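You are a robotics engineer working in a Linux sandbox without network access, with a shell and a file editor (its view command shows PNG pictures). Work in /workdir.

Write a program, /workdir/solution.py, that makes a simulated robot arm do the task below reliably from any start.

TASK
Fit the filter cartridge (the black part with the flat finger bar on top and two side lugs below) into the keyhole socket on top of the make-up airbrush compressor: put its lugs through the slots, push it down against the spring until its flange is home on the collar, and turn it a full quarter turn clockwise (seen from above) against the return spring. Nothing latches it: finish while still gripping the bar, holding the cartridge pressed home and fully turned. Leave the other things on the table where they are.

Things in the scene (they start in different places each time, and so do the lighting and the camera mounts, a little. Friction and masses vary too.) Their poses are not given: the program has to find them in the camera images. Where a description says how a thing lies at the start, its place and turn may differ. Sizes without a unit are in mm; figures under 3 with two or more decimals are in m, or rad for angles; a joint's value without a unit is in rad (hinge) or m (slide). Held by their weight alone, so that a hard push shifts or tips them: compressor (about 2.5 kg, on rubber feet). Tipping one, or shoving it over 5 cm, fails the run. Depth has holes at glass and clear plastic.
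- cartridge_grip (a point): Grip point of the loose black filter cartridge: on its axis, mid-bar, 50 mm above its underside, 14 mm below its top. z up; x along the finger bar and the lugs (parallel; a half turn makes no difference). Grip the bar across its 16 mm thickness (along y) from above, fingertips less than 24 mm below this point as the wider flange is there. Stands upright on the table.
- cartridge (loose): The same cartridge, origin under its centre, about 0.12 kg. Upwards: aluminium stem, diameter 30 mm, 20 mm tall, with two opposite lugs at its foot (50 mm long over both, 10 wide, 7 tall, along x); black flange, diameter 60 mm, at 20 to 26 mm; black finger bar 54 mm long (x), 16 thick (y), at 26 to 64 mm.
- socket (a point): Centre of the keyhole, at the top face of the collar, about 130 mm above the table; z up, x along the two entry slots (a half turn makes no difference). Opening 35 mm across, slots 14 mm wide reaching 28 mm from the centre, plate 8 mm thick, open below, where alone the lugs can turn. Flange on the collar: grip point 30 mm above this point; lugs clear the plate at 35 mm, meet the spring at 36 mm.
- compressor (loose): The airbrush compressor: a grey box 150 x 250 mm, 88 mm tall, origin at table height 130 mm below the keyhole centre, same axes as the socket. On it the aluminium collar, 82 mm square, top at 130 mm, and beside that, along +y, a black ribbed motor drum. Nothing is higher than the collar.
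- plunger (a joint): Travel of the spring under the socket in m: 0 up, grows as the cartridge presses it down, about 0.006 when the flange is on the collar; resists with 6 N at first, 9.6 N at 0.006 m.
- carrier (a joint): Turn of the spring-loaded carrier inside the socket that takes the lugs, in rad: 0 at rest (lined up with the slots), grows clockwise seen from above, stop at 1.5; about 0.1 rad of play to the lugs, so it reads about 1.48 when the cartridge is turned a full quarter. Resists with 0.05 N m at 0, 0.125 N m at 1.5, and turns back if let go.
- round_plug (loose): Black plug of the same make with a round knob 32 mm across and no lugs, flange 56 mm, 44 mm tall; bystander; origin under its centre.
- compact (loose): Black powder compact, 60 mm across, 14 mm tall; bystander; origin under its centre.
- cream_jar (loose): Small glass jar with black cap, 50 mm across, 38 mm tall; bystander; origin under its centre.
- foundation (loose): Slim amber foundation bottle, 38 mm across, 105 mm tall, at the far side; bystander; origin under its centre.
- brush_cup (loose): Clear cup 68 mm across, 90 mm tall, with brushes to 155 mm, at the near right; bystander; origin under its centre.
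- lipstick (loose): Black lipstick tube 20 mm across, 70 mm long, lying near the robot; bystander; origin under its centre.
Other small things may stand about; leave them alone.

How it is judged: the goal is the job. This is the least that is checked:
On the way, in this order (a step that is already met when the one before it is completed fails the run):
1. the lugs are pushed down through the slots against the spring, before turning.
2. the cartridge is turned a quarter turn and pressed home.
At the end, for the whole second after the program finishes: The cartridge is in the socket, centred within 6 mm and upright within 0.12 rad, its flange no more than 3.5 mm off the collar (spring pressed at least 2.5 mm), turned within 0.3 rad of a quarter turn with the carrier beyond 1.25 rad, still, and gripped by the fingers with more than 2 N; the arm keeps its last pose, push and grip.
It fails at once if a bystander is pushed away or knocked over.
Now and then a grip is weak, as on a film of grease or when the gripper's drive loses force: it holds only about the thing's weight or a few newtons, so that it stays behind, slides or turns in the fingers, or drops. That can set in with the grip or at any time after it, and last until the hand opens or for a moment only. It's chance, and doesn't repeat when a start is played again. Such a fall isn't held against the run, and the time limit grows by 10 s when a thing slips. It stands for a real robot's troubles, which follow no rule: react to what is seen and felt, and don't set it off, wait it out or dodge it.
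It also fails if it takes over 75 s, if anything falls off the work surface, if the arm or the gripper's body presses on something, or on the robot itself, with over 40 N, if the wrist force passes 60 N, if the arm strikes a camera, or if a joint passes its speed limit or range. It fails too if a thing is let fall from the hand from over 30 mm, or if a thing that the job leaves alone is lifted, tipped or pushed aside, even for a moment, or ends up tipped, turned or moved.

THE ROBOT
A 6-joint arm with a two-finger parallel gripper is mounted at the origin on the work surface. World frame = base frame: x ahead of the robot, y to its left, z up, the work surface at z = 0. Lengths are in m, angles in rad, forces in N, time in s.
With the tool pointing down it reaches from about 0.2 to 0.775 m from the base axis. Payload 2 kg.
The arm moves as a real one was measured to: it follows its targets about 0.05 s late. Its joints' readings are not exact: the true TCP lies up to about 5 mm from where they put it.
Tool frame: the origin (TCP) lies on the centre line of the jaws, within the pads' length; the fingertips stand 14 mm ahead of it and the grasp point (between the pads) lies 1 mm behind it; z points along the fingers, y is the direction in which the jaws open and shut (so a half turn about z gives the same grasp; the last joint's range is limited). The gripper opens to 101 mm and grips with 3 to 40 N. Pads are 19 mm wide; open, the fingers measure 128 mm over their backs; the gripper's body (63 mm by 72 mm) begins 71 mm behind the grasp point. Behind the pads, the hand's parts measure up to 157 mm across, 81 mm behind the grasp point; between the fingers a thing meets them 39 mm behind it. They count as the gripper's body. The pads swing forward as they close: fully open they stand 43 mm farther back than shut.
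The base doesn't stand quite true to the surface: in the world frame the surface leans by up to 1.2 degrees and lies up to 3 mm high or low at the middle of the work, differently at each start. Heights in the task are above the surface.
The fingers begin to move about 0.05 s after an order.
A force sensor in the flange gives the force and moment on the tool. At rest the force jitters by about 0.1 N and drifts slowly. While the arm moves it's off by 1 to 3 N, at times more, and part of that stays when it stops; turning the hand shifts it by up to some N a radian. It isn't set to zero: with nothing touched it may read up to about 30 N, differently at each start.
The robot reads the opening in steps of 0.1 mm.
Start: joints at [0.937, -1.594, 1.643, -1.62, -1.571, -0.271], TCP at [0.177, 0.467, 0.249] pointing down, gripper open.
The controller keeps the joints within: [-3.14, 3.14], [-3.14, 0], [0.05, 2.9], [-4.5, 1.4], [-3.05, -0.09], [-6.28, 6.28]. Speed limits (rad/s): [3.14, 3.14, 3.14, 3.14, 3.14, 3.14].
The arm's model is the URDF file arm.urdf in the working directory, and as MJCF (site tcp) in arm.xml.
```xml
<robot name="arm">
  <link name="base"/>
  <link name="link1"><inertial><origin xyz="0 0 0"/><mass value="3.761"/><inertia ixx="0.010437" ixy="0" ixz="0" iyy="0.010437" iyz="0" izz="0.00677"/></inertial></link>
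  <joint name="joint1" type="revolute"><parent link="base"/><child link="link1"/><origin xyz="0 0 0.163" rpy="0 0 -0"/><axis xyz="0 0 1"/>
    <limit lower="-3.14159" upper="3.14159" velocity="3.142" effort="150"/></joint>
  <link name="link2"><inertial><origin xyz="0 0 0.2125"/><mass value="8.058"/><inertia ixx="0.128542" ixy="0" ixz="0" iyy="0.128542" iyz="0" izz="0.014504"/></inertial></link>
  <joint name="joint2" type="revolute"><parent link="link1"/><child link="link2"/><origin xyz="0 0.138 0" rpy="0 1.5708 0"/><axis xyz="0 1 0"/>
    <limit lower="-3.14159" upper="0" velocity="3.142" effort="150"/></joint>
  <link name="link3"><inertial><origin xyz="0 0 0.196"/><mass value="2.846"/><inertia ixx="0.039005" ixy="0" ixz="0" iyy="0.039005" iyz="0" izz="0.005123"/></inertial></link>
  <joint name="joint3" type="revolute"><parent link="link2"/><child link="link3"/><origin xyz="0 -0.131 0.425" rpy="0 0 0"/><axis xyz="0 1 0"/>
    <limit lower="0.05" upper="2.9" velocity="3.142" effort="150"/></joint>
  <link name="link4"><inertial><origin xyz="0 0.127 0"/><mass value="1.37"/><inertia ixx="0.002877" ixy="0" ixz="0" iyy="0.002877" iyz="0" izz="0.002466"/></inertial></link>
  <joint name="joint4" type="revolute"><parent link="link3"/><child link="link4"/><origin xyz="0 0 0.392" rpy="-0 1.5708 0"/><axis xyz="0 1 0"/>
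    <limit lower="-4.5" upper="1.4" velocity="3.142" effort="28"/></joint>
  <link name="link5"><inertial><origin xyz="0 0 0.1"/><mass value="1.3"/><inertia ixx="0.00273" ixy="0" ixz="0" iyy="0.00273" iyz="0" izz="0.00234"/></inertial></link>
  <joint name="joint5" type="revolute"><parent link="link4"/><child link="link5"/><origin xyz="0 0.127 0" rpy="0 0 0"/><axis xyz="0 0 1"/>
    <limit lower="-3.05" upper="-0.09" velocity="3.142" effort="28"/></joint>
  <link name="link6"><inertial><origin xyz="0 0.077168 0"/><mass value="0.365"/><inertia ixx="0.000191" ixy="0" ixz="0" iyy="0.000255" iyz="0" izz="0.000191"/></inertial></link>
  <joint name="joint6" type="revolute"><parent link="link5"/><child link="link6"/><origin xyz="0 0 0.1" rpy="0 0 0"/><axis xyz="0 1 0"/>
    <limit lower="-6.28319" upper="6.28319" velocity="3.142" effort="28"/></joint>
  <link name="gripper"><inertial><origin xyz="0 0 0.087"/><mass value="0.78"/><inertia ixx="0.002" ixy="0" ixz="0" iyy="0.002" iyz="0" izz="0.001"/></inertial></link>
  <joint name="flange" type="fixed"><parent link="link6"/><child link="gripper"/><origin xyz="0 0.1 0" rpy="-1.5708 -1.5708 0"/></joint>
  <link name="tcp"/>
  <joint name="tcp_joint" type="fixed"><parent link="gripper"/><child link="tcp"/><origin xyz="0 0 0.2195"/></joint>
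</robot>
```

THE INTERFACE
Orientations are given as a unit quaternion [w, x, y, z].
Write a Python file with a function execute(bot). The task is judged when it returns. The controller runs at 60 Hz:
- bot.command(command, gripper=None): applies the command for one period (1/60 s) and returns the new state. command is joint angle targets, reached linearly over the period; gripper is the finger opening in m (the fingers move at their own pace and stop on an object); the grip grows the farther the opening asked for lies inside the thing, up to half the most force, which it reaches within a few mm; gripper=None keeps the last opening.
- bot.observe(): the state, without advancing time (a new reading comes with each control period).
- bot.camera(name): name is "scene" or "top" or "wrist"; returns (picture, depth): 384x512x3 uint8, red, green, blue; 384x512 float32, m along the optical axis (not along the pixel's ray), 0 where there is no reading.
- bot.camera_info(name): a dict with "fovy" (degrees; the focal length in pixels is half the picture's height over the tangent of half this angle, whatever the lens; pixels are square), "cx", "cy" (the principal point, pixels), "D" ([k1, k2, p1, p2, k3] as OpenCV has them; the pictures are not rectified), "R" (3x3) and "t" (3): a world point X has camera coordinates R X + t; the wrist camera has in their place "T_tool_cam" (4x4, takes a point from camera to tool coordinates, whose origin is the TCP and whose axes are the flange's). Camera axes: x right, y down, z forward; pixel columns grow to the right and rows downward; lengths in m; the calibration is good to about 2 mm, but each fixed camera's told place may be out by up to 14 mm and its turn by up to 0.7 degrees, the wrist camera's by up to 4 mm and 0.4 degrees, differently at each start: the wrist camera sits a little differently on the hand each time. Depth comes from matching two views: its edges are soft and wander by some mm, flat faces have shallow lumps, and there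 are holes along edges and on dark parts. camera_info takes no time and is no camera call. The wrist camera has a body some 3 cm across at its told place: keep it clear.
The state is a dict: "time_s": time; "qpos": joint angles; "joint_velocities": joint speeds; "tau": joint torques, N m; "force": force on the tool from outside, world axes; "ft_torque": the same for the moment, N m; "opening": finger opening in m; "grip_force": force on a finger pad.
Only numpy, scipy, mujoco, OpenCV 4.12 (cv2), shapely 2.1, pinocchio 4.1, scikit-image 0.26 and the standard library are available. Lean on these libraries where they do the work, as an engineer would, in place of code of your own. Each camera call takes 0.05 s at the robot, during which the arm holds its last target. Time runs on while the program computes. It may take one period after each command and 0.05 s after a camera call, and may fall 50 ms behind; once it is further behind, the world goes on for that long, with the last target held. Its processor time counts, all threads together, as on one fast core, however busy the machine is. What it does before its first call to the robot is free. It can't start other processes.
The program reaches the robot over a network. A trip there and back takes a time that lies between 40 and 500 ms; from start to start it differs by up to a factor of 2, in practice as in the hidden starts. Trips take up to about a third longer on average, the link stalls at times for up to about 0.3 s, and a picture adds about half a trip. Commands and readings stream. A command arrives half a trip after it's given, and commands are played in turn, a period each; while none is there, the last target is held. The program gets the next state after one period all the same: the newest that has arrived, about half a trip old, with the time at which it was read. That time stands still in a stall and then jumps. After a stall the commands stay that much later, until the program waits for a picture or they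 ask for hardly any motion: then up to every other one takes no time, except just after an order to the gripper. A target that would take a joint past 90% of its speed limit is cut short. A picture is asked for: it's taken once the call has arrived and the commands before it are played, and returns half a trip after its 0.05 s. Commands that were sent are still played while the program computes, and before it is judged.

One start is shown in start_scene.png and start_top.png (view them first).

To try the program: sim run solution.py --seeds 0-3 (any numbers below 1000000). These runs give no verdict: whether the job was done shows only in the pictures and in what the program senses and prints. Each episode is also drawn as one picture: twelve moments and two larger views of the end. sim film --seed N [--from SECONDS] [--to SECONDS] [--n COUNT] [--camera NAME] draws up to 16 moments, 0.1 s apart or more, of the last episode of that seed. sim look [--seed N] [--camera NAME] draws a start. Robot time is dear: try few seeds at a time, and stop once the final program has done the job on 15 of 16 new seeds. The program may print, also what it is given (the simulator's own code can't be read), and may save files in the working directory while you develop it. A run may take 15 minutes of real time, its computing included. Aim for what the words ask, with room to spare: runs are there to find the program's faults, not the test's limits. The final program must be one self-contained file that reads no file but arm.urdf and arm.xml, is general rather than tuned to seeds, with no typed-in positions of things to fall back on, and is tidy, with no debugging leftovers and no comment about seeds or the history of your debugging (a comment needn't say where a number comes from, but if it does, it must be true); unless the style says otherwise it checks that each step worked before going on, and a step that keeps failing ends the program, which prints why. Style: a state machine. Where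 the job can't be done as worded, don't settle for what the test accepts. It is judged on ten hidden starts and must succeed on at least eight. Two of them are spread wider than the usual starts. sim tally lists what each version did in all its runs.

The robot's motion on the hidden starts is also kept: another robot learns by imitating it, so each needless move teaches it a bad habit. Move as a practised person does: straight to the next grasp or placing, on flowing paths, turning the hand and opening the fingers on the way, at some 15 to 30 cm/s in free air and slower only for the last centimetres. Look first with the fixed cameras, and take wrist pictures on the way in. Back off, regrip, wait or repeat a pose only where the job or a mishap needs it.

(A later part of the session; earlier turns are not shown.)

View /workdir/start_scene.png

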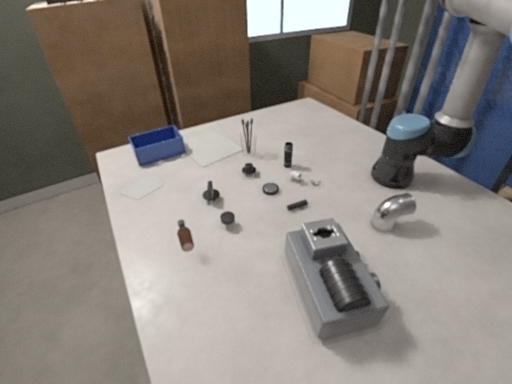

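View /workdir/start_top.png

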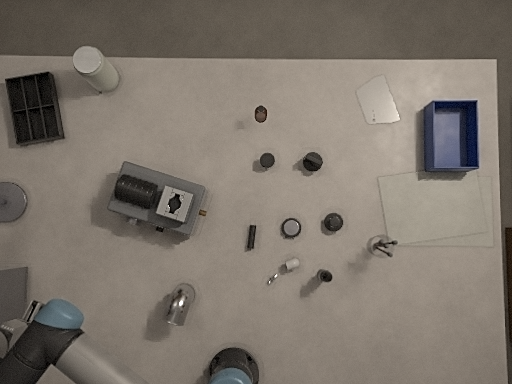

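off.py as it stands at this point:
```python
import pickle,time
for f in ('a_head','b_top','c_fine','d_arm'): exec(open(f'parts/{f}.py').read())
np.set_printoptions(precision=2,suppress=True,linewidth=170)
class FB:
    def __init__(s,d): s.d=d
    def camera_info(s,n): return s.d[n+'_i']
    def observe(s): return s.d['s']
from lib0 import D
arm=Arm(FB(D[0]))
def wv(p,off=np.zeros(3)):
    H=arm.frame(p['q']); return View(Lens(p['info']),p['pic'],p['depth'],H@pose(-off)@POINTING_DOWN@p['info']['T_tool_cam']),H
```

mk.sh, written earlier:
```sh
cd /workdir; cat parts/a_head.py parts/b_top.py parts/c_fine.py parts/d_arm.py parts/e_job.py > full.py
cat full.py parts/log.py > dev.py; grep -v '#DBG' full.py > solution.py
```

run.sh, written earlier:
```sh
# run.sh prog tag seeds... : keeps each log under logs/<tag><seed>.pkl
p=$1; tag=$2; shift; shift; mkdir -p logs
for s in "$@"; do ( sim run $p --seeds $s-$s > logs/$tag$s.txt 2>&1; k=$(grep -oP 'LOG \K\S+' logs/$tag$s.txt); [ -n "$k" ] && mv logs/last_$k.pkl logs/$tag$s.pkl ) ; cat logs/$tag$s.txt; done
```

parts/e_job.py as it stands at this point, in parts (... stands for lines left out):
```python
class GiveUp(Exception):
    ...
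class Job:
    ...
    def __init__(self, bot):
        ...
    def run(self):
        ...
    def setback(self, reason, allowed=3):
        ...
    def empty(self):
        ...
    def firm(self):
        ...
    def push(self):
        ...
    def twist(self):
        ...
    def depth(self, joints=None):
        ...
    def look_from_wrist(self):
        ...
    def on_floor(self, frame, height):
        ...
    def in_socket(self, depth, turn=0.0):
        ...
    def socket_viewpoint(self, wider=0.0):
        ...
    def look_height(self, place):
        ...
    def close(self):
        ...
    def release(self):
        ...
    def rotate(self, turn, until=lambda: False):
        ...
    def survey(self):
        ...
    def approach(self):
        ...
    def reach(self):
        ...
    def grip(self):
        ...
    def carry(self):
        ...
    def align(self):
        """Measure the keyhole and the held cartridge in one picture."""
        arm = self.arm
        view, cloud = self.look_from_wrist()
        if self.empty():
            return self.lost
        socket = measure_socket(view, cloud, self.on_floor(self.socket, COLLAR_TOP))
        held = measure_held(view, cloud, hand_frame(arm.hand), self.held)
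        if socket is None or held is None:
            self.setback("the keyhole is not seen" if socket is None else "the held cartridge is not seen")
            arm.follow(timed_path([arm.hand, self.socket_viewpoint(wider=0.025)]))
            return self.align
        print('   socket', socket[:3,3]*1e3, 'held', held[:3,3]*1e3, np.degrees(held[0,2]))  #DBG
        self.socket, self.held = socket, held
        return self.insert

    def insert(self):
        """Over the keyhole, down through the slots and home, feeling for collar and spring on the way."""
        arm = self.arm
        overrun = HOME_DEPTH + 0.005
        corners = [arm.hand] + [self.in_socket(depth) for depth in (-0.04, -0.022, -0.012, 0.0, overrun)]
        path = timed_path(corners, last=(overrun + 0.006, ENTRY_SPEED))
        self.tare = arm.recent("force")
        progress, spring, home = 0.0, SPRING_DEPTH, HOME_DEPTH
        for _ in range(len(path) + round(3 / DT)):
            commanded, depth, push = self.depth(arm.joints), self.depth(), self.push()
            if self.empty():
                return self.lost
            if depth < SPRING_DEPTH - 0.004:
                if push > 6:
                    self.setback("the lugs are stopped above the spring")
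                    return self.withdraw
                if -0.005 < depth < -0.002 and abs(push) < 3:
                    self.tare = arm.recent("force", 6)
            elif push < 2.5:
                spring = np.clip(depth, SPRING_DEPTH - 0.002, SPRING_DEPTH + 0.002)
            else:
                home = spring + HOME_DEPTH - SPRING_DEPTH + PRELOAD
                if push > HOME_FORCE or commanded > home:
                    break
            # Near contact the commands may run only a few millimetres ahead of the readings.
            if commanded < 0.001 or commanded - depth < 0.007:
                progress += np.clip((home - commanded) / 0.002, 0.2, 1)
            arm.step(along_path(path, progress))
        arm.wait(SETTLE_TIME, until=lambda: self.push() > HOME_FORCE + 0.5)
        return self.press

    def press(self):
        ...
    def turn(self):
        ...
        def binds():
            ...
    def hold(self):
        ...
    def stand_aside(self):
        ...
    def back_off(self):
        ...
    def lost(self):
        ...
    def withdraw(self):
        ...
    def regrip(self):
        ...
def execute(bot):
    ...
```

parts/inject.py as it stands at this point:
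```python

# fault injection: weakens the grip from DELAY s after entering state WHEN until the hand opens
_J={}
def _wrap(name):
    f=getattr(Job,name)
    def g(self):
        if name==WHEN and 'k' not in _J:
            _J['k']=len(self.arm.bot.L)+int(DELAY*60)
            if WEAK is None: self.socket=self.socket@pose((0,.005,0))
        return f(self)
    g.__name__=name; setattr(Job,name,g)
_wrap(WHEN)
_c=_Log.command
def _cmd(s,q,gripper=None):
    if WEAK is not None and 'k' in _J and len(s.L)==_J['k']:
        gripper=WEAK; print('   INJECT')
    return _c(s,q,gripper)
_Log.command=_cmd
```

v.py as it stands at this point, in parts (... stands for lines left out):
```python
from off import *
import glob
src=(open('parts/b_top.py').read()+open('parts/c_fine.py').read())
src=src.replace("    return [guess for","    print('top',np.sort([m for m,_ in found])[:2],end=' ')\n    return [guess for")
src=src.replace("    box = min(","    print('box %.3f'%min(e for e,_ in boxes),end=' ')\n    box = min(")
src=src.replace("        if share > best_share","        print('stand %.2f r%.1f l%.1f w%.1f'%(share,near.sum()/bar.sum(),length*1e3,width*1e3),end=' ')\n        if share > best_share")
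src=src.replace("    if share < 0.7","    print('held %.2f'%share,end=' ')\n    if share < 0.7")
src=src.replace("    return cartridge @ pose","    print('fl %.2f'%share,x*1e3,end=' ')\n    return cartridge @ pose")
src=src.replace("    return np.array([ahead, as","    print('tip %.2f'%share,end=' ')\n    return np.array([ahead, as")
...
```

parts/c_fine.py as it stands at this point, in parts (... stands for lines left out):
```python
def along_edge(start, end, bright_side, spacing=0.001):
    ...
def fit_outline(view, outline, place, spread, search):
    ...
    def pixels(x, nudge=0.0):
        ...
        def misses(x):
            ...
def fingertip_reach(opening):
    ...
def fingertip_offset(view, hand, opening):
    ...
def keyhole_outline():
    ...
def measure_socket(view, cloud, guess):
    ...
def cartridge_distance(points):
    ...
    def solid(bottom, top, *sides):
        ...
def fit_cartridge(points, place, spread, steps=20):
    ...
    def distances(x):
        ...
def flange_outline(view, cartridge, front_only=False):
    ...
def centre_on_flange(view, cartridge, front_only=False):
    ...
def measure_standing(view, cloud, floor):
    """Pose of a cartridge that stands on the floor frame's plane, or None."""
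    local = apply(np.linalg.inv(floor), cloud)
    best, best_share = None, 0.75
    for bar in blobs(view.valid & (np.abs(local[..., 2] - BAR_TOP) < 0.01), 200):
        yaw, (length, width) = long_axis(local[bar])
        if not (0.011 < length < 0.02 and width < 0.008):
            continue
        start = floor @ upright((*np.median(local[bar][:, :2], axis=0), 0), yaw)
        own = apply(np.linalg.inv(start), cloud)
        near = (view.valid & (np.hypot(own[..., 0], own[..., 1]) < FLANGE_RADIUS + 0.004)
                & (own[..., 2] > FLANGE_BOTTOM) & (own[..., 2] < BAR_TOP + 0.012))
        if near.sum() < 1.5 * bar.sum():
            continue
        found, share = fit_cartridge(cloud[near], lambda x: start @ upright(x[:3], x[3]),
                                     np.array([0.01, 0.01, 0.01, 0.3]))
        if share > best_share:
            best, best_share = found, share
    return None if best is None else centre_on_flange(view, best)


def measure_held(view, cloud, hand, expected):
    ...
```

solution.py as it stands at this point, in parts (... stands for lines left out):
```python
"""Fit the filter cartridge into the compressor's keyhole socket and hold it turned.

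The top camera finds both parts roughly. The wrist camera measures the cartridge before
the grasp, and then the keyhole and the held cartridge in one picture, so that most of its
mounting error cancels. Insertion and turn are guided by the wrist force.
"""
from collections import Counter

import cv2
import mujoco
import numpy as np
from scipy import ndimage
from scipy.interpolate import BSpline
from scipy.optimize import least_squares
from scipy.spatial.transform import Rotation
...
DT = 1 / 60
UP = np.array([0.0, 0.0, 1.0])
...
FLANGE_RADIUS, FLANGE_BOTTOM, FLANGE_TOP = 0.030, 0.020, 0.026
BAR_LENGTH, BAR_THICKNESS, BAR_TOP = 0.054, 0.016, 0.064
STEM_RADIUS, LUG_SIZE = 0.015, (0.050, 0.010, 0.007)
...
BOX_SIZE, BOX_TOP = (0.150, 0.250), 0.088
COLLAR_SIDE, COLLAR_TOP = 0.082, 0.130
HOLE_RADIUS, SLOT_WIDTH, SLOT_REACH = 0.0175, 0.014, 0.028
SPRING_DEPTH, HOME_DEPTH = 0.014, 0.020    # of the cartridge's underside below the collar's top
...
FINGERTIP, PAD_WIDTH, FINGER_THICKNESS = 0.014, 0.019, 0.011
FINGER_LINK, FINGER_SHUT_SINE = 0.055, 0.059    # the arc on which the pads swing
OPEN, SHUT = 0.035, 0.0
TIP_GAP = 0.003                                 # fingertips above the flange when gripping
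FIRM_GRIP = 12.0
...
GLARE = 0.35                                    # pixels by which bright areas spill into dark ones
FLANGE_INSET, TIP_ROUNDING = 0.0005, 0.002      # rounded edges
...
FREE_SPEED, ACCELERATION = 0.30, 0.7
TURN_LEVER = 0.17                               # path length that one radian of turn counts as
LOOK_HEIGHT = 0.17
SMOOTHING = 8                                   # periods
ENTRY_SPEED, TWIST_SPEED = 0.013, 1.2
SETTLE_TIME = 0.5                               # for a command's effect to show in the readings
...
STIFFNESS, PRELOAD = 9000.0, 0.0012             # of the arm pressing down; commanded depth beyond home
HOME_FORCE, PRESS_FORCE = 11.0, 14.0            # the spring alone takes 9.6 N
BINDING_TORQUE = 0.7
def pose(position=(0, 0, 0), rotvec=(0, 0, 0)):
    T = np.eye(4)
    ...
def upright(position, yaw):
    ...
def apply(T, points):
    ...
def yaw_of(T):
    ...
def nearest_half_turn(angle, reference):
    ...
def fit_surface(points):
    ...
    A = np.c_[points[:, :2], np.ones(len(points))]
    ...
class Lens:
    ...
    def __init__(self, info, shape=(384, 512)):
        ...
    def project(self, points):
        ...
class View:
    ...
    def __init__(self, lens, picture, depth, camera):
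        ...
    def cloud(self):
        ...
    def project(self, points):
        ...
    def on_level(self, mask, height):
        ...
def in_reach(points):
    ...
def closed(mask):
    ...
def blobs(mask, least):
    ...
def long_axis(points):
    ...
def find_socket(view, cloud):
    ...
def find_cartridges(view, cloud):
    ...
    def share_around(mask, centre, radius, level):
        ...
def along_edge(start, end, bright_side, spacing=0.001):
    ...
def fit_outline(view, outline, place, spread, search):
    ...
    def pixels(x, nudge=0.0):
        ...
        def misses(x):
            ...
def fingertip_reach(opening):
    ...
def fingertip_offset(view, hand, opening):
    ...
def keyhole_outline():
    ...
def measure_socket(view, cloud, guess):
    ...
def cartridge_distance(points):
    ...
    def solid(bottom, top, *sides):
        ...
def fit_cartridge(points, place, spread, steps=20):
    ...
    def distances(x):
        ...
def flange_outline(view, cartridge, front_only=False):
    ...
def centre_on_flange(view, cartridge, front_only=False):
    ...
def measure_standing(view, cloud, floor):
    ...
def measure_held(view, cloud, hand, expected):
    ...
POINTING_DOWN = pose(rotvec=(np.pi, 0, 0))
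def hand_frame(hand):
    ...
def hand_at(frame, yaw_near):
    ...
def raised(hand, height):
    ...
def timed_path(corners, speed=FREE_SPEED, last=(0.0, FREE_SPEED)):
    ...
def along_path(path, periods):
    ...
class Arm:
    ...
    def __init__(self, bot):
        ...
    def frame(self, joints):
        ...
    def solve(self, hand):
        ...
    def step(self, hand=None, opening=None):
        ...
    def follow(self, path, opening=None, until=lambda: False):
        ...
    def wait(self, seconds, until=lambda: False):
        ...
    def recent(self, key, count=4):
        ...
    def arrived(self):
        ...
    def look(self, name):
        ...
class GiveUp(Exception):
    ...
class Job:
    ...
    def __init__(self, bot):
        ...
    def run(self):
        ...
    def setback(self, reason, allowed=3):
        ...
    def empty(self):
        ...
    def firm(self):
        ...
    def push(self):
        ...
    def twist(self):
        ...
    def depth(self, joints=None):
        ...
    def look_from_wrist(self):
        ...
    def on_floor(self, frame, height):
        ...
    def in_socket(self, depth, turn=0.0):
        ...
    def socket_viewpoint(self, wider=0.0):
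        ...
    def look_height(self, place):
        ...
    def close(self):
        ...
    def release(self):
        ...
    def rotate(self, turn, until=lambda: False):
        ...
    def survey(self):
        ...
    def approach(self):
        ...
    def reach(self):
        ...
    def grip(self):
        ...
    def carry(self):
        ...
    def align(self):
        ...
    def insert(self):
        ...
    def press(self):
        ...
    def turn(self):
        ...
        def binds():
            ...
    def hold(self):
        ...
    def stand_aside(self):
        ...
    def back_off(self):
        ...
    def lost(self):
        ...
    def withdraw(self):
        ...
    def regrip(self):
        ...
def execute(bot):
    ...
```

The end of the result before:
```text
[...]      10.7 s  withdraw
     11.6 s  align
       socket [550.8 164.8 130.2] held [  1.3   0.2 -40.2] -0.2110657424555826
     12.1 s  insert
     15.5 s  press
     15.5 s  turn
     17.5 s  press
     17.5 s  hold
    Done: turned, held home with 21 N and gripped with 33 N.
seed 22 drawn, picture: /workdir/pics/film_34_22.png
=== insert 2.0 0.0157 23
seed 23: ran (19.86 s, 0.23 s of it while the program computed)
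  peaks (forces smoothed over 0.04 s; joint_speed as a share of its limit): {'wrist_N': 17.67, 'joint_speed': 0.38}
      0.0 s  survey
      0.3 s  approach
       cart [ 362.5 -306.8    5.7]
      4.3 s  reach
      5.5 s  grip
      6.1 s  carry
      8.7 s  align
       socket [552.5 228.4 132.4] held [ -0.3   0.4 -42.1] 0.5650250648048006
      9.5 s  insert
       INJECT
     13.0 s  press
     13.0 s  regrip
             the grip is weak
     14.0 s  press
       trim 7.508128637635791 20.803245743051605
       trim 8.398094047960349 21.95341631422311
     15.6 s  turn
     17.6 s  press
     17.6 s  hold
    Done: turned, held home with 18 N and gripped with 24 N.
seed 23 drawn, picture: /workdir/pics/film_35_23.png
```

```bash
cd /workdir; python - <<'E'
s=open('parts/e_job.py').read()
s=s.replace('''        if self.empty():
            return self.lost
        socket = measure_socket(view, cloud, self.on_floor(self.socket, COLLAR_TOP))
        held = measure_held(view, cloud, hand_frame(arm.hand), self.held)
''','''        socket = measure_socket(view, cloud, self.on_floor(self.socket, COLLAR_TOP))
        held = measure_held(view, cloud, hand_frame(arm.hand), self.held)
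        if self.empty() or (held is None and arm.state["grip_force"] < 1):
            return self.lost
''')
s=s.replace("commanded - depth < 0.007:","commanded - depth < (0.006 if depth < 0.003 else 0.008):")
open('parts/e_job.py','w').write(s)
s=open('parts/inject.py').read()
s=s.replace("    return _c(","    if WEAK is not None and 'k' in _J and len(s.L)==_J['k']+int(DUR*60): gripper=0.0\n    return _c(")
open('parts/inject.py','w').write(s)
E
bash mk.sh
inj(){ (cat dev.py; echo "WHEN='$1';DELAY=$2;WEAK=$3;DUR=$5"; cat parts/inject.py) > inj.py; echo "=== $*"; bash run.sh inj.py i $4 | grep -v -E 'LOG|1 run|printed'; }
inj carry 0.0 0.0175 20 0.7; inj carry 0.0 0.0175 24 99;  inj carry 1.2 0.0163 25 0.1; inj insert 1.2 0.0165 26 0.15
```

```text
=== carry 0.0 0.0175 20 0.7
seed 20: ran (22.9 s, 0.22 s of it while the program computed)
  peaks (forces smoothed over 0.04 s; joint_speed as a share of its limit): {'wrist_N': 17.06, 'joint_speed': 0.38}
      0.0 s  survey
      0.4 s  approach
       cart [ 518.7 -397.3    6.4]
      4.9 s  reach
      6.1 s  grip
      6.7 s  carry
       INJECT
      8.2 s  lost
             the cartridge slipped out of the fingers
      8.2 s  approach
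       cart [ 518.4 -393.4    6.3]
     10.1 s  reach
     11.3 s  grip
     12.0 s  carry
     14.5 s  align
       socket [465.2 170.5 129.2] held [  0.6   0.3 -41.7] 0.7424604605360022
     15.1 s  insert
     18.6 s  press
     18.6 s  turn
     20.7 s  press
     20.7 s  hold
    Done: turned, held home with 16 N and gripped with 19 N.
seed 20 drawn, picture: /workdir/pics/film_36_20.png
=== carry 0.0 0.0175 24 99
seed 24: ran (28.51 s, 0.22 s of it while the program computed)
  peaks (forces smoothed over 0.04 s; joint_speed as a share of its limit): {'wrist_N': 19.22, 'joint_speed': 0.38}
      0.0 s  survey
      0.3 s  approach
       cart [ 676.3 -202.9    4. ]
      4.2 s  reach
      5.4 s  grip
      5.9 s  carry
       INJECT
      8.3 s  align
      8.9 s  lost
             the cartridge slipped out of the fingers
      8.9 s  approach
             the wrist camera shows no cartridge standing upright
     10.1 s  stand_aside
     12.0 s  survey
     12.5 s  approach
       cart [ 676.3 -200.8    4. ]
     16.3 s  reach
     17.5 s  grip
     18.0 s  carry
     20.4 s  align
       socket [446.2 228.4 138.3] held [ -1.1   0.4 -42.9] 0.08603569893968052
     20.8 s  insert
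     24.5 s  press
     24.5 s  turn
     26.5 s  press
     26.5 s  hold
    Done: turned, held home with 19 N and gripped with 22 N.
seed 24 drawn, picture: /workdir/pics/film_37_24.png
=== carry 1.2 0.0163 25 0.1
seed 25: stopped at 17.72 s: the force at the wrist passed 60 N (17.72 s, 0.1 s of it while the program computed)
  peaks (forces smoothed over 0.04 s; joint_speed as a share of its limit): {'wrist_N': 65.43, 'joint_speed': 0.37}
      0.0 s  survey
      0.3 s  approach
       cart [ 545.  -268.1    4.8]
      4.2 s  reach
      5.4 s  grip
      5.8 s  carry
       INJECT
      7.9 s  lost
             the cartridge slipped out of the fingers
      7.9 s  approach
             the wrist camera shows no cartridge standing upright
      9.8 s  stand_aside
     12.7 s  survey
     13.2 s  approach
       cart [644.1  75.9  12.1]
     16.6 s  reach
seed 25 drawn, picture: /workdir/pics/film_38_25.png
=== insert 1.2 0.0165 26 0.15
seed 26: ran (20.61 s, 0.28 s of it while the program computed)
  peaks (forces smoothed over 0.04 s; joint_speed as a share of its limit): {'wrist_N': 19.09, 'joint_speed': 0.38}
      0.0 s  survey
      0.3 s  approach
       cart [ 606.6 -340.4    3.2]
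      4.6 s  reach
      5.8 s  grip
      6.4 s  carry
      9.0 s  align
       socket [443.  202.2 130.2] held [ -0.5   0.1 -42.5] 0.2916822748487731
      9.5 s  insert
       INJECT
             the lugs are stopped above the spring
     11.5 s  withdraw
     12.4 s  align
       socket [442.7 202.1 130.1] held [ -0.5   0.  -54.8] -0.3627616178193705
     13.1 s  insert
     16.5 s  press
     16.5 s  turn
     18.5 s  press
     18.5 s  hold
    Done: turned, held home with 19 N and gripped with 21 N.
seed 26 drawn, picture: /workdir/pics/film_39_26.png
```

```bash
cd /workdir; cat > v.py <<'E'
import pickle,numpy as np,cv2
try:
  L,P=pickle.load(open('logs/i25.pkl','rb'));cv2.imwrite('a.png',np.hstack([p['pic'][...,::-1] for p in P[2:]]))
except Exception as e: print(e)
E
python v.py; ls logs | grep -E 'i25|last'; sim film --seed 25 --from 6.8 --to 17.6 --n 12 --camera wrist
```

View /workdir/pics/film_38_25.png

```text
i25.pkl
i25.txt
picture: /workdir/pics/part_0_25.png
```

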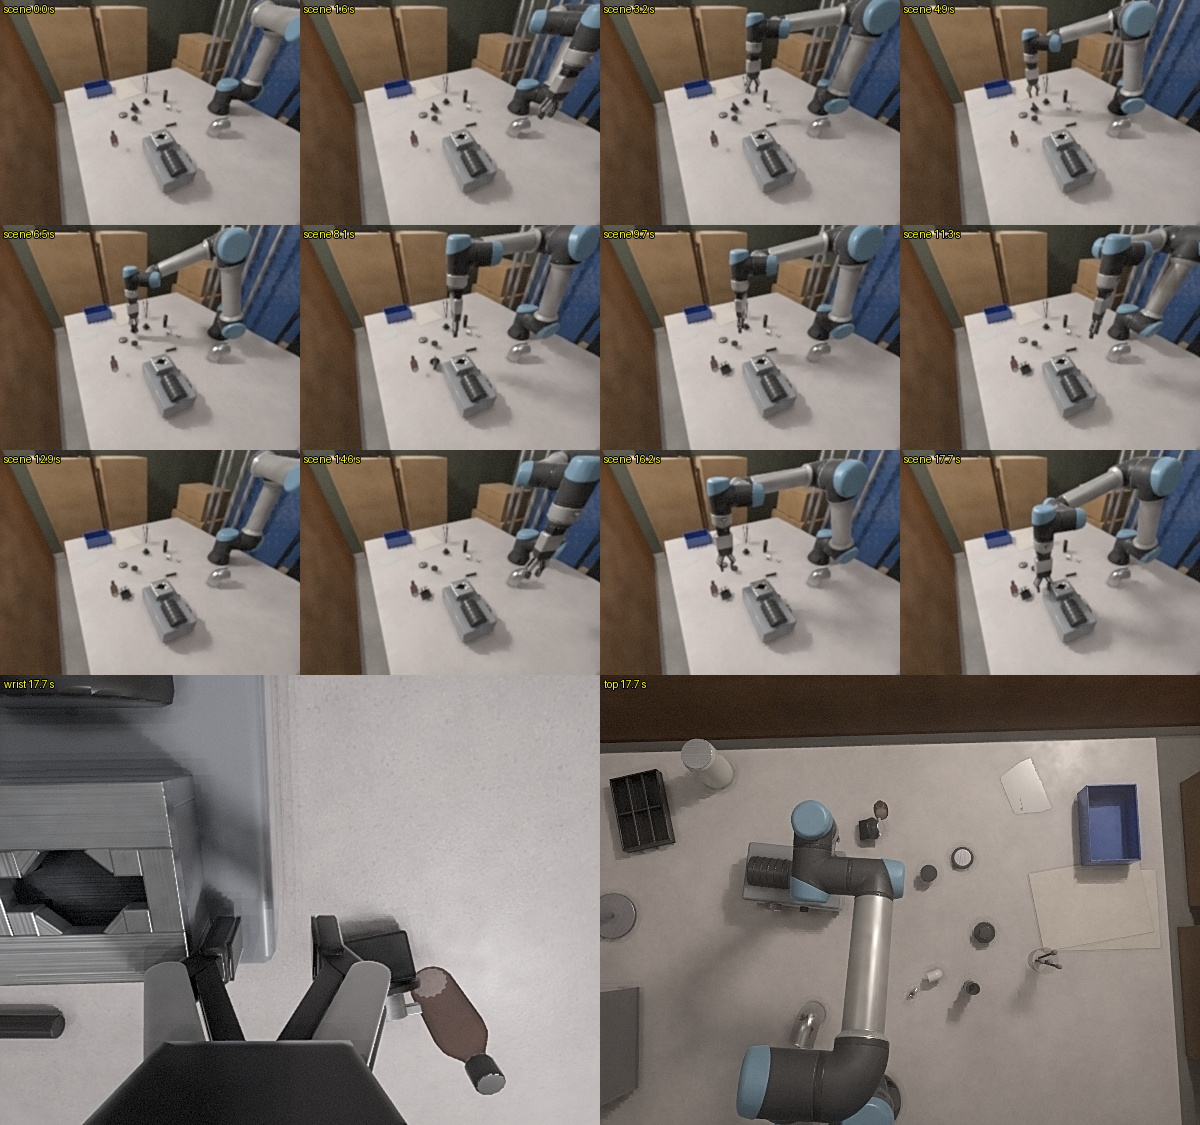

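```bash
cd /workdir; python - <<'E'
s=open('parts/c_fine.py').read()
a=s.index("        own = apply(np.linalg.inv(start), cloud)");b=s.index("        found, share = fit_cartridge(cloud[near]")
s=s[:a]+'''        x, y, z = np.moveaxis(apply(np.linalg.inv(start), cloud), -1, 0)
        radius, z = np.hypot(x, y), z + BAR_TOP - np.median(z[bar])
        near = view.valid & (radius < FLANGE_RADIUS + 0.004) & (z > FLANGE_BOTTOM) & (z < BAR_TOP + 0.012)
        flange = near & (np.abs(z - FLANGE_TOP) < 0.003) & (np.abs(y) > BAR_THICKNESS / 2)
        around = view.valid & (np.abs(radius - FLANGE_RADIUS - 0.008) < 0.003) & (z < BAR_TOP + 0.012)
        if flange.sum() < 0.3 * bar.sum() or not around.any() or np.mean(z[around] < FLANGE_BOTTOM) < 0.6:
            continue
'''+s[b:]
s=s.replace('''"""Pose of a cartridge that stands on the floor frame's plane, or None."""''','''"""Pose of a cartridge that stands on the floor frame's plane, or None.

    It must show a bar, a flange beside that and free space round the flange.
    """''').replace("None, 0.75","None, 0.8")
open('parts/c_fine.py','w').write(s)
E
cat > v.py <<'E'
from off import *
import glob
src=open('parts/c_fine.py').read()
src=src.replace("        if flange.sum() <","        print('(%.2f %.2f)'%(flange.sum()/bar.sum(),np.mean(z[around]<FLANGE_BOTTOM)),end='')\n        if flange.sum() <")
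exec(src)
for f in sorted(glob.glob('logs/[gi]*.pkl')):
    L,P=pickle.load(open(f,'rb'));print(f[5:-4],end=' ')
    v,H=wv(P[1]);o=fingertip_offset(v,H,P[1]['state']['opening'])
    for p in P[1:]:
        if p['name']!='wrist' or p['state']['opening']<.03: continue
        v,H=wv(p,o);c=v.cloud();S=fit_surface(c[v.valid&(np.abs(c[...,2])<.03)][::15])
        for lv in (0,.123,.088):
            r=measure_standing(v,c,S@pose((0,0,lv)));print(None if r is None else r[:3,3]*1e3,end=' ')
        print('|',end=' ')
    print()
E
OMP_NUM_THREADS=1 python v.py; bash mk.sh
inj(){ (cat dev.py; echo "WHEN='$1';DELAY=$2;WEAK=$3;DUR=$5"; cat parts/inject.py) > inj.py; echo "=== $*"; bash run.sh inj.py j $4 | grep -v -E 'LOG|1 run|printed'; }
inj carry 1.2 0.0163 25 0.1
```

```text
g10 (1.29 0.98)[ 377.01 -352.84    3.34] None None | 
g11 (1.40 0.98)(0.00 0.61)[ 385.92 -268.94   -0.63] None None | 
g12 (1.36 0.99)[ 523.65 -261.88    5.37] None (0.03 0.95)None | 
g13 (1.26 0.99)[ 686.02 -165.04    2.06] None None | 
g14 (1.46 0.98)[ 528.97 -372.92    4.99] None None | 
g15 (1.17 0.99)[ 409.71 -229.42   -2.11] None None | 
g16 (1.34 0.99)[ 499.9  -209.81    4.86] None None | 
g17 (1.07 0.98)(0.62 0.70)[ 391.86 -252.89    0.44] None (0.06 0.97)None | 
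g3 (1.35 0.98)[ 410.39 -241.56   -3.88] None None | 
g4 (1.32 0.98)[ 623.6  -207.94    4.31] None None | 
g5 (1.25 0.99)[ 544.4  -346.97   -2.99] None None | 
g7 (1.21 0.99)[ 421.81 -245.76   -0.66] None None | 
g8 (1.10 1.00)[ 441.73 -263.28    2.8 ] None (0.09 0.97)None | 
g9 (1.19 0.98)[ 516.36 -182.16    1.64] None None | 
i20 (1.31 0.99)[ 518.71 -397.24    6.39] None None | (1.04 0.99)[ 518.35 -393.35    6.32] None None | 
i21 (1.07 0.97)[ 455.18 -385.04    8.02] None None | 
i22 (1.24 0.99)[ 442.53 -222.71    2.62] None None | 
i23 (1.31 0.98)[ 362.48 -306.77    5.64] None None | 
i24 (1.25 0.99)[ 676.36 -202.86    3.95] None None | (0.35 0.78)None None None | (1.43 0.99)[ 676.26 -200.76    3.89] None None | 
i25 (1.18 0.98)[ 545.02 -268.06    4.78] None None | None None None | (0.01 0.98)None None None | 
i26 (1.32 0.99)[ 606.57 -340.36    3.13] None None | 
=== carry 1.2 0.0163 25 0.1
seed 25: ran (24.93 s, 0.05 s of it while the program computed)
  peaks (forces smoothed over 0.04 s; joint_speed as a share of its limit): {'wrist_N': 3.91, 'joint_speed': 0.37}
      0.0 s  survey
      0.3 s  approach
       cart [ 545.  -268.1    4.8]
      4.2 s  reach
      5.3 s  grip
      5.8 s  carry
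       INJECT
      7.7 s  lost
             the cartridge slipped out of the fingers
      7.7 s  approach
             the wrist camera shows no cartridge standing upright
      9.4 s  stand_aside
     12.5 s  survey
     12.9 s  approach
             the wrist camera shows no cartridge standing upright
     16.3 s  stand_aside
     19.3 s  survey
     19.7 s  approach
    Giving up: the wrist camera shows no cartridge standing upright (3 times).
seed 25 drawn, picture: /workdir/pics/film_40_25.png
```

```bash
cd /workdir; sed -i 's/flange.sum() < 0.3 \* bar/flange.sum() < 0.6 * bar/' parts/c_fine.py
python - <<'E'
s=open('parts/a_head.py').read()
s=s.replace("""mounting error cancels. Insertion and turn are guided by the wrist force.
""","""mounting error cancels. Insertion and turn are checked by the wrist force. A weak grip is
taken afresh; a cartridge that has fallen over is not righted.
""")
open('parts/a_head.py','w').write(s)
E
bash mk.sh; sed -n 1,420p solution.py; python -m pyflakes solution.py 2>&1 | head; awk 'length>120' solution.py
```

```bash
cd /workdir; sim run solution.py --seeds 100-107 > r1.txt; grep -v -E 'printed|s  (survey|approach|reach|grip|carry|align|insert|press|turn|hold)$' r1.txt
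```

```text
"""Fit the filter cartridge into the compressor's keyhole socket and hold it turned.

The top camera finds both parts roughly. The wrist camera measures the cartridge before
the grasp, and then the keyhole and the held cartridge in one picture, so that most of its
mounting error cancels. Insertion and turn are checked by the wrist force. A weak grip is
taken afresh; a cartridge that has fallen over is not righted.
"""
from collections import Counter

import cv2
import mujoco
import numpy as np
from scipy import ndimage
from scipy.interpolate import BSpline
from scipy.optimize import least_squares
from scipy.spatial.transform import Rotation

cv2.setNumThreads(1)

DT = 1 / 60
UP = np.array([0.0, 0.0, 1.0])

# Cartridge: heights above its underside.
FLANGE_RADIUS, FLANGE_BOTTOM, FLANGE_TOP = 0.030, 0.020, 0.026
BAR_LENGTH, BAR_THICKNESS, BAR_TOP = 0.054, 0.016, 0.064
STEM_RADIUS, LUG_SIZE = 0.015, (0.050, 0.010, 0.007)

# Compressor.
BOX_SIZE, BOX_TOP = (0.150, 0.250), 0.088
COLLAR_SIDE, COLLAR_TOP = 0.082, 0.130
HOLE_RADIUS, SLOT_WIDTH, SLOT_REACH = 0.0175, 0.014, 0.028
SPRING_DEPTH, HOME_DEPTH = 0.014, 0.020    # of the cartridge's underside below the collar's top

# Gripper.
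FINGERTIP, PAD_WIDTH, FINGER_THICKNESS = 0.014, 0.019, 0.011
FINGER_LINK, FINGER_SHUT_SINE = 0.055, 0.059    # the arc on which the pads swing
OPEN, SHUT = 0.035, 0.0
TIP_GAP = 0.003                                 # fingertips above the flange when gripping
FIRM_GRIP = 12.0

# Outlines as the wrist camera shows them.
GLARE = 0.35                                    # pixels by which bright areas spill into dark ones
FLANGE_INSET, TIP_ROUNDING = 0.0005, 0.002      # rounded edges

# Motion.
FREE_SPEED, ACCELERATION = 0.30, 0.7
TURN_LEVER = 0.17                               # path length that one radian of turn counts as
LOOK_HEIGHT = 0.17
SMOOTHING = 8                                   # periods
ENTRY_SPEED, TWIST_SPEED = 0.013, 1.2
SETTLE_TIME = 0.5                               # for a command's effect to show in the readings

# Contact.
STIFFNESS, PRELOAD = 9000.0, 0.0012             # of the arm pressing down; commanded depth beyond home
HOME_FORCE, PRESS_FORCE = 11.0, 14.0            # the spring alone takes 9.6 N
BINDING_TORQUE = 0.7


# ---------------------------------------------------------------- geometry

def pose(position=(0, 0, 0), rotvec=(0, 0, 0)):
    T = np.eye(4)
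    T[:3, :3] = cv2.Rodrigues(np.array(rotvec, float))[0]
    T[:3, 3] = position
    return T


def upright(position, yaw):
    return pose(position, (0, 0, yaw))


def apply(T, points):
    return np.asarray(points) @ T[:3, :3].T + T[:3, 3]


def yaw_of(T):
    return np.arctan2(T[1, 0], T[0, 0])


def nearest_half_turn(angle, reference):
    """The angle, give or take half turns, that lies closest to the reference."""
    return reference + (angle - reference + np.pi / 2) % np.pi - np.pi / 2


def fit_surface(points):
    """Frame of the dominant near-level plane; its origin lies on the base axis."""
    A = np.c_[points[:, :2], np.ones(len(points))]
    plane = np.array([0, 0, np.median(points[:, 2])])
    for band in (0.03, 0.015, 0.008, 0.005):
        near = np.abs(A @ plane - points[:, 2]) < band
        plane = np.linalg.lstsq(A[near], points[near, 2], rcond=None)[0]
    return pose((0, 0, plane[2]), (plane[1], -plane[0], 0))


# ---------------------------------------------------------------- cameras

class Lens:
    """A camera's projection, lens distortion included."""

    def __init__(self, info, shape=(384, 512)):
        focal = shape[0] / 2 / np.tan(np.radians(info["fovy"]) / 2)
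        self.K = np.array([[focal, 0, info["cx"]], [0, focal, info["cy"]], [0, 0, 1]])
        self.D = np.asarray(info["D"], float)
        pixels = np.indices(shape, np.float32)[::-1].reshape(2, -1).T
        flat = cv2.undistortPoints(pixels[:, None].copy(), self.K, self.D)
        self.rays = np.dstack([flat.reshape(*shape, 2), np.ones(shape, np.float32)])

    def project(self, points):
        zero = np.zeros(3)
        return cv2.projectPoints(np.ascontiguousarray(points, float), zero, zero, self.K, self.D)[0][:, 0]


class View:
    """One picture with its depth, and the camera's pose in the frame that is worked in."""

    def __init__(self, lens, picture, depth, camera):
        self.lens, self.depth, self.camera = lens, depth, camera
        self.gray = cv2.cvtColor(picture, cv2.COLOR_RGB2GRAY).astype(np.float32)
        self.valid = depth > 0

    def cloud(self):
        return apply(self.camera, self.lens.rays * self.depth[..., None])

    def project(self, points):
        return self.lens.project(apply(np.linalg.inv(self.camera), points))

    def on_level(self, mask, height):
        """Where the rays of the masked pixels meet a level plane."""
        rays = self.lens.rays[mask] @ self.camera[:3, :3].T
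        eye = self.camera[:3, 3]
        return eye + rays * ((height - eye[2]) / rays[:, 2:])


# ---------------------------------------------------------------- finding things roughly

def in_reach(points):
    radius = np.hypot(points[..., 0], points[..., 1])
    return (points[..., 0] > 0.1) & (radius > 0.18) & (radius < 0.85)


def closed(mask):
    return cv2.morphologyEx(mask.astype(np.uint8), cv2.MORPH_CLOSE, np.ones((3, 3)))


def blobs(mask, least):
    """The mask's connected parts of at least so many pixels; small holes do not part them."""
    count, labels, stats, _ = cv2.connectedComponentsWithStats(closed(mask), connectivity=4)
    return [(labels == k) & (mask > 0) for k in range(1, count) if stats[k, cv2.CC_STAT_AREA] >= least]


def long_axis(points):
    """Direction of greatest spread in the plane, and the spreads along and across it."""
    spread, axes = np.linalg.eigh(np.cov(points[:, :2].T))
    return np.arctan2(axes[1, 1], axes[0, 1]), np.sqrt(np.abs(spread[::-1]))


def find_socket(view, cloud):
    """Rough pose of the keyhole: the bright raised square on the big box. None if not seen."""
    height = cloud[..., 2]
    tall = view.valid & in_reach(cloud) & (height > 0.7 * BOX_TOP) & (height < COLLAR_TOP + 0.02)
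    boxes = []
    for blob in blobs(cv2.morphologyEx(closed(tall), cv2.MORPH_OPEN, np.ones((7, 7))), 500):
        blob &= view.valid
        _, size, _ = cv2.minAreaRect(cloud[blob][:, :2].astype(np.float32))
        boxes.append((np.abs(np.sort(size) - BOX_SIZE).sum(), blob))
    if not boxes or min(error for error, _ in boxes) > 0.1:
        return None
    box = min(boxes, key=lambda entry: entry[0])[1]
    high = box & (height > (BOX_TOP + COLLAR_TOP) / 2)
    if high.sum() < 100:
        return None
    along, _ = long_axis(cloud[high])
    axis = np.array([np.cos(along), np.sin(along)])
    offset = (cloud[..., :2] - cloud[box][:, :2].mean(0)) @ axis
    ends = (high & (offset > 0.02), high & (offset < -0.02))
    collar_end = max(ends, key=lambda end: np.median(view.gray[end]) if end.any() else 0)
    centre = cloud[collar_end][:, :2].mean(0)
    for _ in range(3):
        collar = high & (np.linalg.norm(cloud[..., :2] - centre, axis=-1) < 0.6 * COLLAR_SIDE)
        centre = cloud[collar][:, :2].mean(0)
    return upright((*centre, COLLAR_TOP), along + np.pi / 2)


def find_cartridges(view, cloud):
    """Rough poses of dark discs with a ridge of the bar's height, the likeliest first."""
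    height = cloud[..., 2]
    lit = cv2.resize(view.gray, None, fx=0.25, fy=0.25, interpolation=cv2.INTER_AREA)
    lit = cv2.resize(cv2.morphologyEx(lit, cv2.MORPH_CLOSE, np.ones((11, 11))), view.gray.shape[::-1])
    dark = closed(view.gray < 0.68 * lit)
    ridges = view.valid & in_reach(cloud) & (dark > 0) & (height > 0.042)
    low = view.valid & (height < 0.02)
    ring = np.exp(1j * np.linspace(0, 2 * np.pi, 24, endpoint=False))

    def share_around(mask, centre, radius, level):
        rim = np.c_[centre[0] + radius * ring.real, centre[1] + radius * ring.imag, np.full(len(ring), level)]
        return ndimage.map_coordinates(mask.astype(float), view.project(rim).T[::-1], order=0).mean()

    found = []
    for ridge in blobs(ridges, 15):
        points = cloud[ridge]
        centre = points[:, :2].mean(0)
        yaw, (length, width) = long_axis(points)
        misfit = np.linalg.norm([
            (np.percentile(points[:, 2], 85) - 0.9 * BAR_TOP) / 0.006,
            (length - 0.013) / 0.0025,
            (width - 0.005) / 0.002,
            (1 - share_around(dark, centre, FLANGE_RADIUS - 0.009, FLANGE_TOP)) / 0.2,
            share_around(dark, centre, FLANGE_RADIUS + 0.014, FLANGE_TOP) / 0.4,
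            (1 - share_around(low, centre, FLANGE_RADIUS + 0.022, 0.0)) / 0.2])
        found.append((misfit, upright((*centre, 0), yaw)))
    return [guess for misfit, guess in sorted(found, key=lambda entry: entry[0]) if misfit < 4]


# ---------------------------------------------------------------- measuring with the wrist camera

def along_edge(start, end, bright_side, spacing=0.001):
    """Points on a straight edge, each with the direction to its bright side, as rows of six."""
    count = max(2, int(np.linalg.norm(np.subtract(end, start)) / spacing))
    return np.c_[np.linspace(start, end, count), np.tile(bright_side, (count, 1))]


def fit_outline(view, outline, place, spread, search):
    """Fit an outline (rows of point and bright-side direction) to the picture's edges.

    place(x) is the outline's frame for parameters x, expected within about `spread` of zero;
    `search` is how many pixels off it may be. Returns x and the share of points on an edge.
    """
    def pixels(x, nudge=0.0):
        return view.project(apply(place(x), outline[:, :3] + nudge * outline[:, 3:]))

    x = np.zeros(len(spread))
    normals = pixels(x, 0.001) - pixels(x)
    normals /= np.linalg.norm(normals, axis=1, keepdims=True)

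    soft = cv2.GaussianBlur(np.log(view.gray + 20), (0, 0), 1.5)
    slope_v, slope_u = np.gradient(soft)
    shifts = np.mgrid[-search:search + 1, -search:search + 1].reshape(2, -1).T
    u, v = np.moveaxis(pixels(x).round().astype(int) + shifts[:, None], -1, 0)
    u, v = u.clip(0, soft.shape[1] - 1), v.clip(0, soft.shape[0] - 1)
    votes = np.tanh((slope_u[v, u] * normals[:, 0] + slope_v[v, u] * normals[:, 1]) / 0.08).sum(1)
    seen = pixels(x) + shifts[votes.argmax()]

    for reach in (4, 3, 2):
        offsets = np.arange(-reach, reach + 0.1, 0.25)
        probes = seen[:, None] + offsets[:, None] * normals[:, None]
        profile = ndimage.map_coordinates(view.gray, np.moveaxis(probes, -1, 0)[::-1], order=1, mode="nearest")
        rise = ndimage.gaussian_filter1d(profile, 3, axis=1, order=1, mode="nearest") * 4
        peak = rise.argmax(1)
        sharp = (rise.max(1) > 3) & (peak > 1) & (peak < len(offsets) - 2)
        edges = seen + (offsets[peak, None] + GLARE) * normals

        def misses(x):
            return ((pixels(x) - edges) * normals).sum(1)

        x = least_squares(lambda x: np.r_[misses(x) * sharp / 0.7, x / spread], x,
                          loss="soft_l1" if reach == 4 else "cauchy", x_scale=spread, max_nfev=8).x
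        seen = pixels(x)
    return x, np.mean(sharp & (np.abs(misses(x)) < 1.2))


def fingertip_reach(opening):
    """How far the fingertips stand ahead of the TCP; they swing back as the jaws open."""
    sine = FINGER_SHUT_SINE + opening / 2 / FINGER_LINK
    return FINGERTIP - FINGER_LINK * (np.sqrt(1 - FINGER_SHUT_SINE ** 2) - np.sqrt(1 - sine ** 2))


def fingertip_offset(view, hand, opening):
    """Where the open fingertips appear, less where they are, in the hand's frame.

    Depth gives the fingers' front faces, the outline gives the rest. What is unclear stays zero.
    """
    tip, front = -fingertip_reach(opening), PAD_WIDTH / 2
    x, y, z = apply(np.linalg.inv(hand), view.cloud()[view.valid]).T
    face = ((np.abs(np.abs(y) - opening / 2 - 0.006) < 0.004) & (np.abs(z - tip - 0.016) < 0.007)
            & (np.abs(x - front) < 0.007))
    if face.sum() < 50:
        return np.zeros(3)
    ahead = np.percentile(x[face], 65) - front
    edges = []
    for side in (-1, 1):
        inner, outer = side * opening / 2, side * (opening / 2 + FINGER_THICKNESS)
        edges += [along_edge((front, inner + side * 0.003, tip), (front, outer - side * 0.003, tip), (1, 0, 0), 0.0004),
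                  along_edge((front - 0.002, inner, tip), (0.002 - front, inner, tip), (0, -side, 0), 0.002),
                  along_edge((front, outer, tip + 0.003), (front, outer + side * 0.002, tip + 0.02), (0, side, 0))]
    (aside, above), share = fit_outline(view, np.vstack(edges), lambda x: hand @ pose((ahead, *x)), np.full(2, 0.004), 12)
    return np.array([ahead, aside, above - TIP_ROUNDING] if share > 0.45 else [ahead, 0, 0])


def keyhole_outline():
    """The keyhole's rim: an eight-sided opening with a slot at each end."""
    slot, corner = SLOT_WIDTH / 2, HOLE_RADIUS * np.tan(np.pi / 8)
    quarter = np.array([(SLOT_REACH, slot), (HOLE_RADIUS + corner - slot, slot), (corner, HOLE_RADIUS)])
    half = np.vstack([quarter, quarter[::-1] * (-1, 1)])
    corners = np.c_[np.vstack([half, -half]), np.zeros(12)]
    edges = []
    for start, end in zip(corners, np.roll(corners, -1, axis=0)):
        step = (end - start) / np.linalg.norm(end - start)
        edges.append(along_edge(start + 0.0015 * step, end - 0.0015 * step, np.cross(step, UP)))
    return np.vstack(edges)


def measure_socket(view, cloud, guess):
    """Pose of the keyhole near a guess that has the right tilt; None if it is not seen."""
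    local = apply(np.linalg.inv(guess), cloud[view.valid])
    top = local[(np.abs(local[:, :2]).max(1) < COLLAR_SIDE / 2) & (np.abs(local[:, 2]) < 0.012), 2]
    if len(top) < 500:
        return None
    socket = guess @ pose((0, 0, np.median(top)))
    for search in (36, 3):
        x, share = fit_outline(view, keyhole_outline(), lambda x: socket @ upright((x[0], x[1], 0), x[2]),
                               np.array([0.03, 0.03, 0.15]), search)
        socket = socket @ upright((x[0], x[1], 0), x[2])
        local = apply(np.linalg.inv(socket), cloud[view.valid])
        plate = ((np.abs(local[:, :2]).max(1) < COLLAR_SIDE / 2 - 0.004) & (np.abs(local[:, 2]) < 0.005)
                 & (np.abs(local[:, 1]) > HOLE_RADIUS + 0.004))
        if plate.sum() < 200:
            return None
        socket = socket @ pose((0, 0, np.median(local[plate, 2])))
    return socket if share > 0.6 else None


def cartridge_distance(points):
    """Signed distance to the cartridge's surface from points in its frame."""
    x, y, z = np.abs(points[:, 0]), np.abs(points[:, 1]), points[:, 2]
    radius = np.hypot(x, y)

    def solid(bottom, top, *sides):
        beyond = np.array([*sides, np.maximum(bottom - z, z - top)])
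        return np.linalg.norm(np.maximum(beyond, 0), axis=0) + np.minimum(beyond.max(0), 0)

    return np.min([solid(0, FLANGE_TOP, radius - STEM_RADIUS),
                   solid(0, LUG_SIZE[2], x - LUG_SIZE[0] / 2, y - LUG_SIZE[1] / 2),
                   solid(FLANGE_BOTTOM, FLANGE_TOP, radius - FLANGE_RADIUS),
                   solid(FLANGE_BOTTOM, BAR_TOP, x - BAR_LENGTH / 2, y - BAR_THICKNESS / 2)], axis=0)


def fit_cartridge(points, place, spread, steps=20):
    """Fit the cartridge's shape to points; returns its frame and the share of points on it."""
    points = points[::max(1, len(points) // 600)]

    def distances(x):
        return cartridge_distance(apply(np.linalg.inv(place(x)), points))

    x = np.zeros(len(spread))
    for scale in (0.004, 0.0012):
        x = least_squares(lambda x: np.r_[distances(x) / scale, x / spread], x,
                          loss="cauchy", x_scale=spread, max_nfev=steps).x
    return place(x), np.mean(np.abs(distances(x)) < 0.002)


def flange_outline(view, cartridge, front_only=False):
    """The flange's outline as this camera sees it, without the part behind the bar."""
    eye = apply(np.linalg.inv(cartridge), view.camera[:3, 3])
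    angle = np.linspace(-np.pi, np.pi, 90, endpoint=False)
    outward = np.c_[np.cos(angle), np.sin(angle), np.zeros(90)]
    rim = (FLANGE_RADIUS - FLANGE_INSET) * outward
    rim[:, 2] = np.where(outward @ eye > FLANGE_RADIUS, FLANGE_BOTTOM + 0.001, FLANGE_TOP - 0.001)
    keep = (np.abs(rim[:, 1]) > BAR_THICKNESS / 2) & ((rim[:, 0] > -0.004) | (not front_only))
    return np.c_[rim, outward][keep]


def centre_on_flange(view, cartridge, front_only=False):
    """Sharpen a cartridge's sideways position on its flange's outline, where that is clear."""
    x, share = fit_outline(view, flange_outline(view, cartridge, front_only),
                           lambda x: cartridge @ pose((*x, 0)), np.full(2, 0.003), 5)
    return cartridge @ pose((*x, 0)) if share > 0.6 else cartridge


def measure_standing(view, cloud, floor):
    """Pose of a cartridge that stands on the floor frame's plane, or None.

    It must show a bar, a flange beside that and free space round the flange.
    """
    local = apply(np.linalg.inv(floor), cloud)
    best, best_share = None, 0.8
    for bar in blobs(view.valid & (np.abs(local[..., 2] - BAR_TOP) < 0.01), 200):
        yaw, (length, width) = long_axis(local[bar])
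        if not (0.011 < length < 0.02 and width < 0.008):
            continue
        start = floor @ upright((*np.median(local[bar][:, :2], axis=0), 0), yaw)
        x, y, z = np.moveaxis(apply(np.linalg.inv(start), cloud), -1, 0)
        radius, z = np.hypot(x, y), z + BAR_TOP - np.median(z[bar])
        near = view.valid & (radius < FLANGE_RADIUS + 0.004) & (z > FLANGE_BOTTOM) & (z < BAR_TOP + 0.012)
        flange = near & (np.abs(z - FLANGE_TOP) < 0.003) & (np.abs(y) > BAR_THICKNESS / 2)
        around = view.valid & (np.abs(radius - FLANGE_RADIUS - 0.008) < 0.003) & (z < BAR_TOP + 0.012)
        if flange.sum() < 0.6 * bar.sum() or not around.any() or np.mean(z[around] < FLANGE_BOTTOM) < 0.6:
            continue
        found, share = fit_cartridge(cloud[near], lambda x: start @ upright(x[:3], x[3]),
                                     np.array([0.01, 0.01, 0.01, 0.3]))
        if share > best_share:
            best, best_share = found, share
    return None if best is None else centre_on_flange(view, best)


def measure_held(view, cloud, hand, expected):
    """The cartridge's frame in the hand's, or None; it can have slid and swung between the pads."""
    local = apply(np.linalg.inv(hand), cloud[view.valid])
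    x, y, z = np.abs(local[:, 0]), np.abs(local[:, 1]), local[:, 2]
    finger = (y > BAR_THICKNESS / 2 - 0.002) & ((x < PAD_WIDTH / 2 + 0.005) | (z > 0.0))
    points = local[(x < 0.05) & (y < FLANGE_RADIUS) & (z > -0.055) & (z < 0.03) & ~finger]
    if len(points) < 300:
        return None
    top = np.percentile(points[np.abs(points[:, 1]) < BAR_THICKNESS / 2, 2], 70)
    start = pose((expected[0, 3], 0, top - BAR_TOP))
    held, share = fit_cartridge(points, lambda x: pose(x[:3], (0, x[3], 0)) @ start,
                                np.array([0.01, 0.002, 0.01, 0.2]))
    if share < 0.7:
        return None
    return np.linalg.inv(hand) @ centre_on_flange(view, hand @ held, front_only=True)


# ---------------------------------------------------------------- the arm

POINTING_DOWN = pose(rotvec=(np.pi, 0, 0))


def hand_frame(hand):
    """Frame of a hand pose (x, y, z, yaw, tilt x, tilt y): at the TCP, x as the tool's, z up."""
    return pose(hand[:3], (hand[4], hand[5], 0)) @ pose(rotvec=(0, 0, hand[3]))

    (aside, above), share = fit_outline(view, np.vstack(edges), lambda x: hand @ pose((ahead, *x)), np.full(2, 0.004), 12)
```

```text
seed 100: ran (16.53 s, 0.23 s of it while the program computed)
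  peaks (forces smoothed over 0.04 s; joint_speed as a share of its limit): {'wrist_N': 21.72, 'joint_speed': 0.38}
    Done: turned, held home with 19 N and gripped with 20 N.
seed 101: ran (31.53 s, 0.38 s of it while the program computed)
  peaks (forces smoothed over 0.04 s; joint_speed as a share of its limit): {'wrist_N': 13.19, 'joint_speed': 0.38}
             the turn binds
     13.8 s  withdraw
             the turn binds
     21.7 s  withdraw
    Giving up: the turn binds (3 times).
seed 102: ran (16.04 s, 0.2 s of it while the program computed)
  peaks (forces smoothed over 0.04 s; joint_speed as a share of its limit): {'wrist_N': 27.51, 'joint_speed': 0.38}
    Done: turned, held home with 26 N and gripped with 22 N.
seed 103: ran (17.63 s, 0.21 s of it while the program computed)
  peaks (forces smoothed over 0.04 s; joint_speed as a share of its limit): {'wrist_N': 15.27, 'joint_speed': 0.38}
    Done: turned, held home with 16 N and gripped with 20 N.
seed 104: ran (14.84 s, 0.16 s of it while the program computed)
  peaks (forces smoothed over 0.04 s; joint_speed as a share of its limit): {'wrist_N': 18.99, 'joint_speed': 0.54}
    Done: turned, held home with 19 N and gripped with 21 N.
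seed 105: ran (19.47 s, 0.31 s of it while the program computed)
  peaks (forces smoothed over 0.04 s; joint_speed as a share of its limit): {'wrist_N': 17.92, 'joint_speed': 0.38}
             the lugs are stopped above the spring
     10.7 s  withdraw
    Done: turned, held home with 18 N and gripped with 26 N.
seed 106: ran (15.82 s, 0.16 s of it while the program computed)
  peaks (forces smoothed over 0.04 s; joint_speed as a share of its limit): {'wrist_N': 12.62, 'joint_speed': 0.38}
    Done: turned, held home with 13 N and gripped with 26 N.
seed 107: ran (17.77 s, 0.21 s of it while the program computed)
  peaks (forces smoothed over 0.04 s; joint_speed as a share of its limit): {'wrist_N': 14.55, 'joint_speed': 0.38}
    Done: turned, held home with 14 N and gripped with 20 N.
seed 100 drawn, picture: /workdir/pics/film_48_100.png
seed 101 drawn, picture: /workdir/pics/film_48_101.png
seed 102 drawn, picture: /workdir/pics/film_48_102.png
seed 103 drawn, picture: /workdir/pics/film_48_103.png
seed 104 drawn, picture: /workdir/pics/film_48_104.png
seed 105 drawn, picture: /workdir/pics/film_48_105.png
seed 106 drawn, picture: /workdir/pics/film_48_106.png
seed 107 drawn, picture: /workdir/pics/film_48_107.png
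8 run
```

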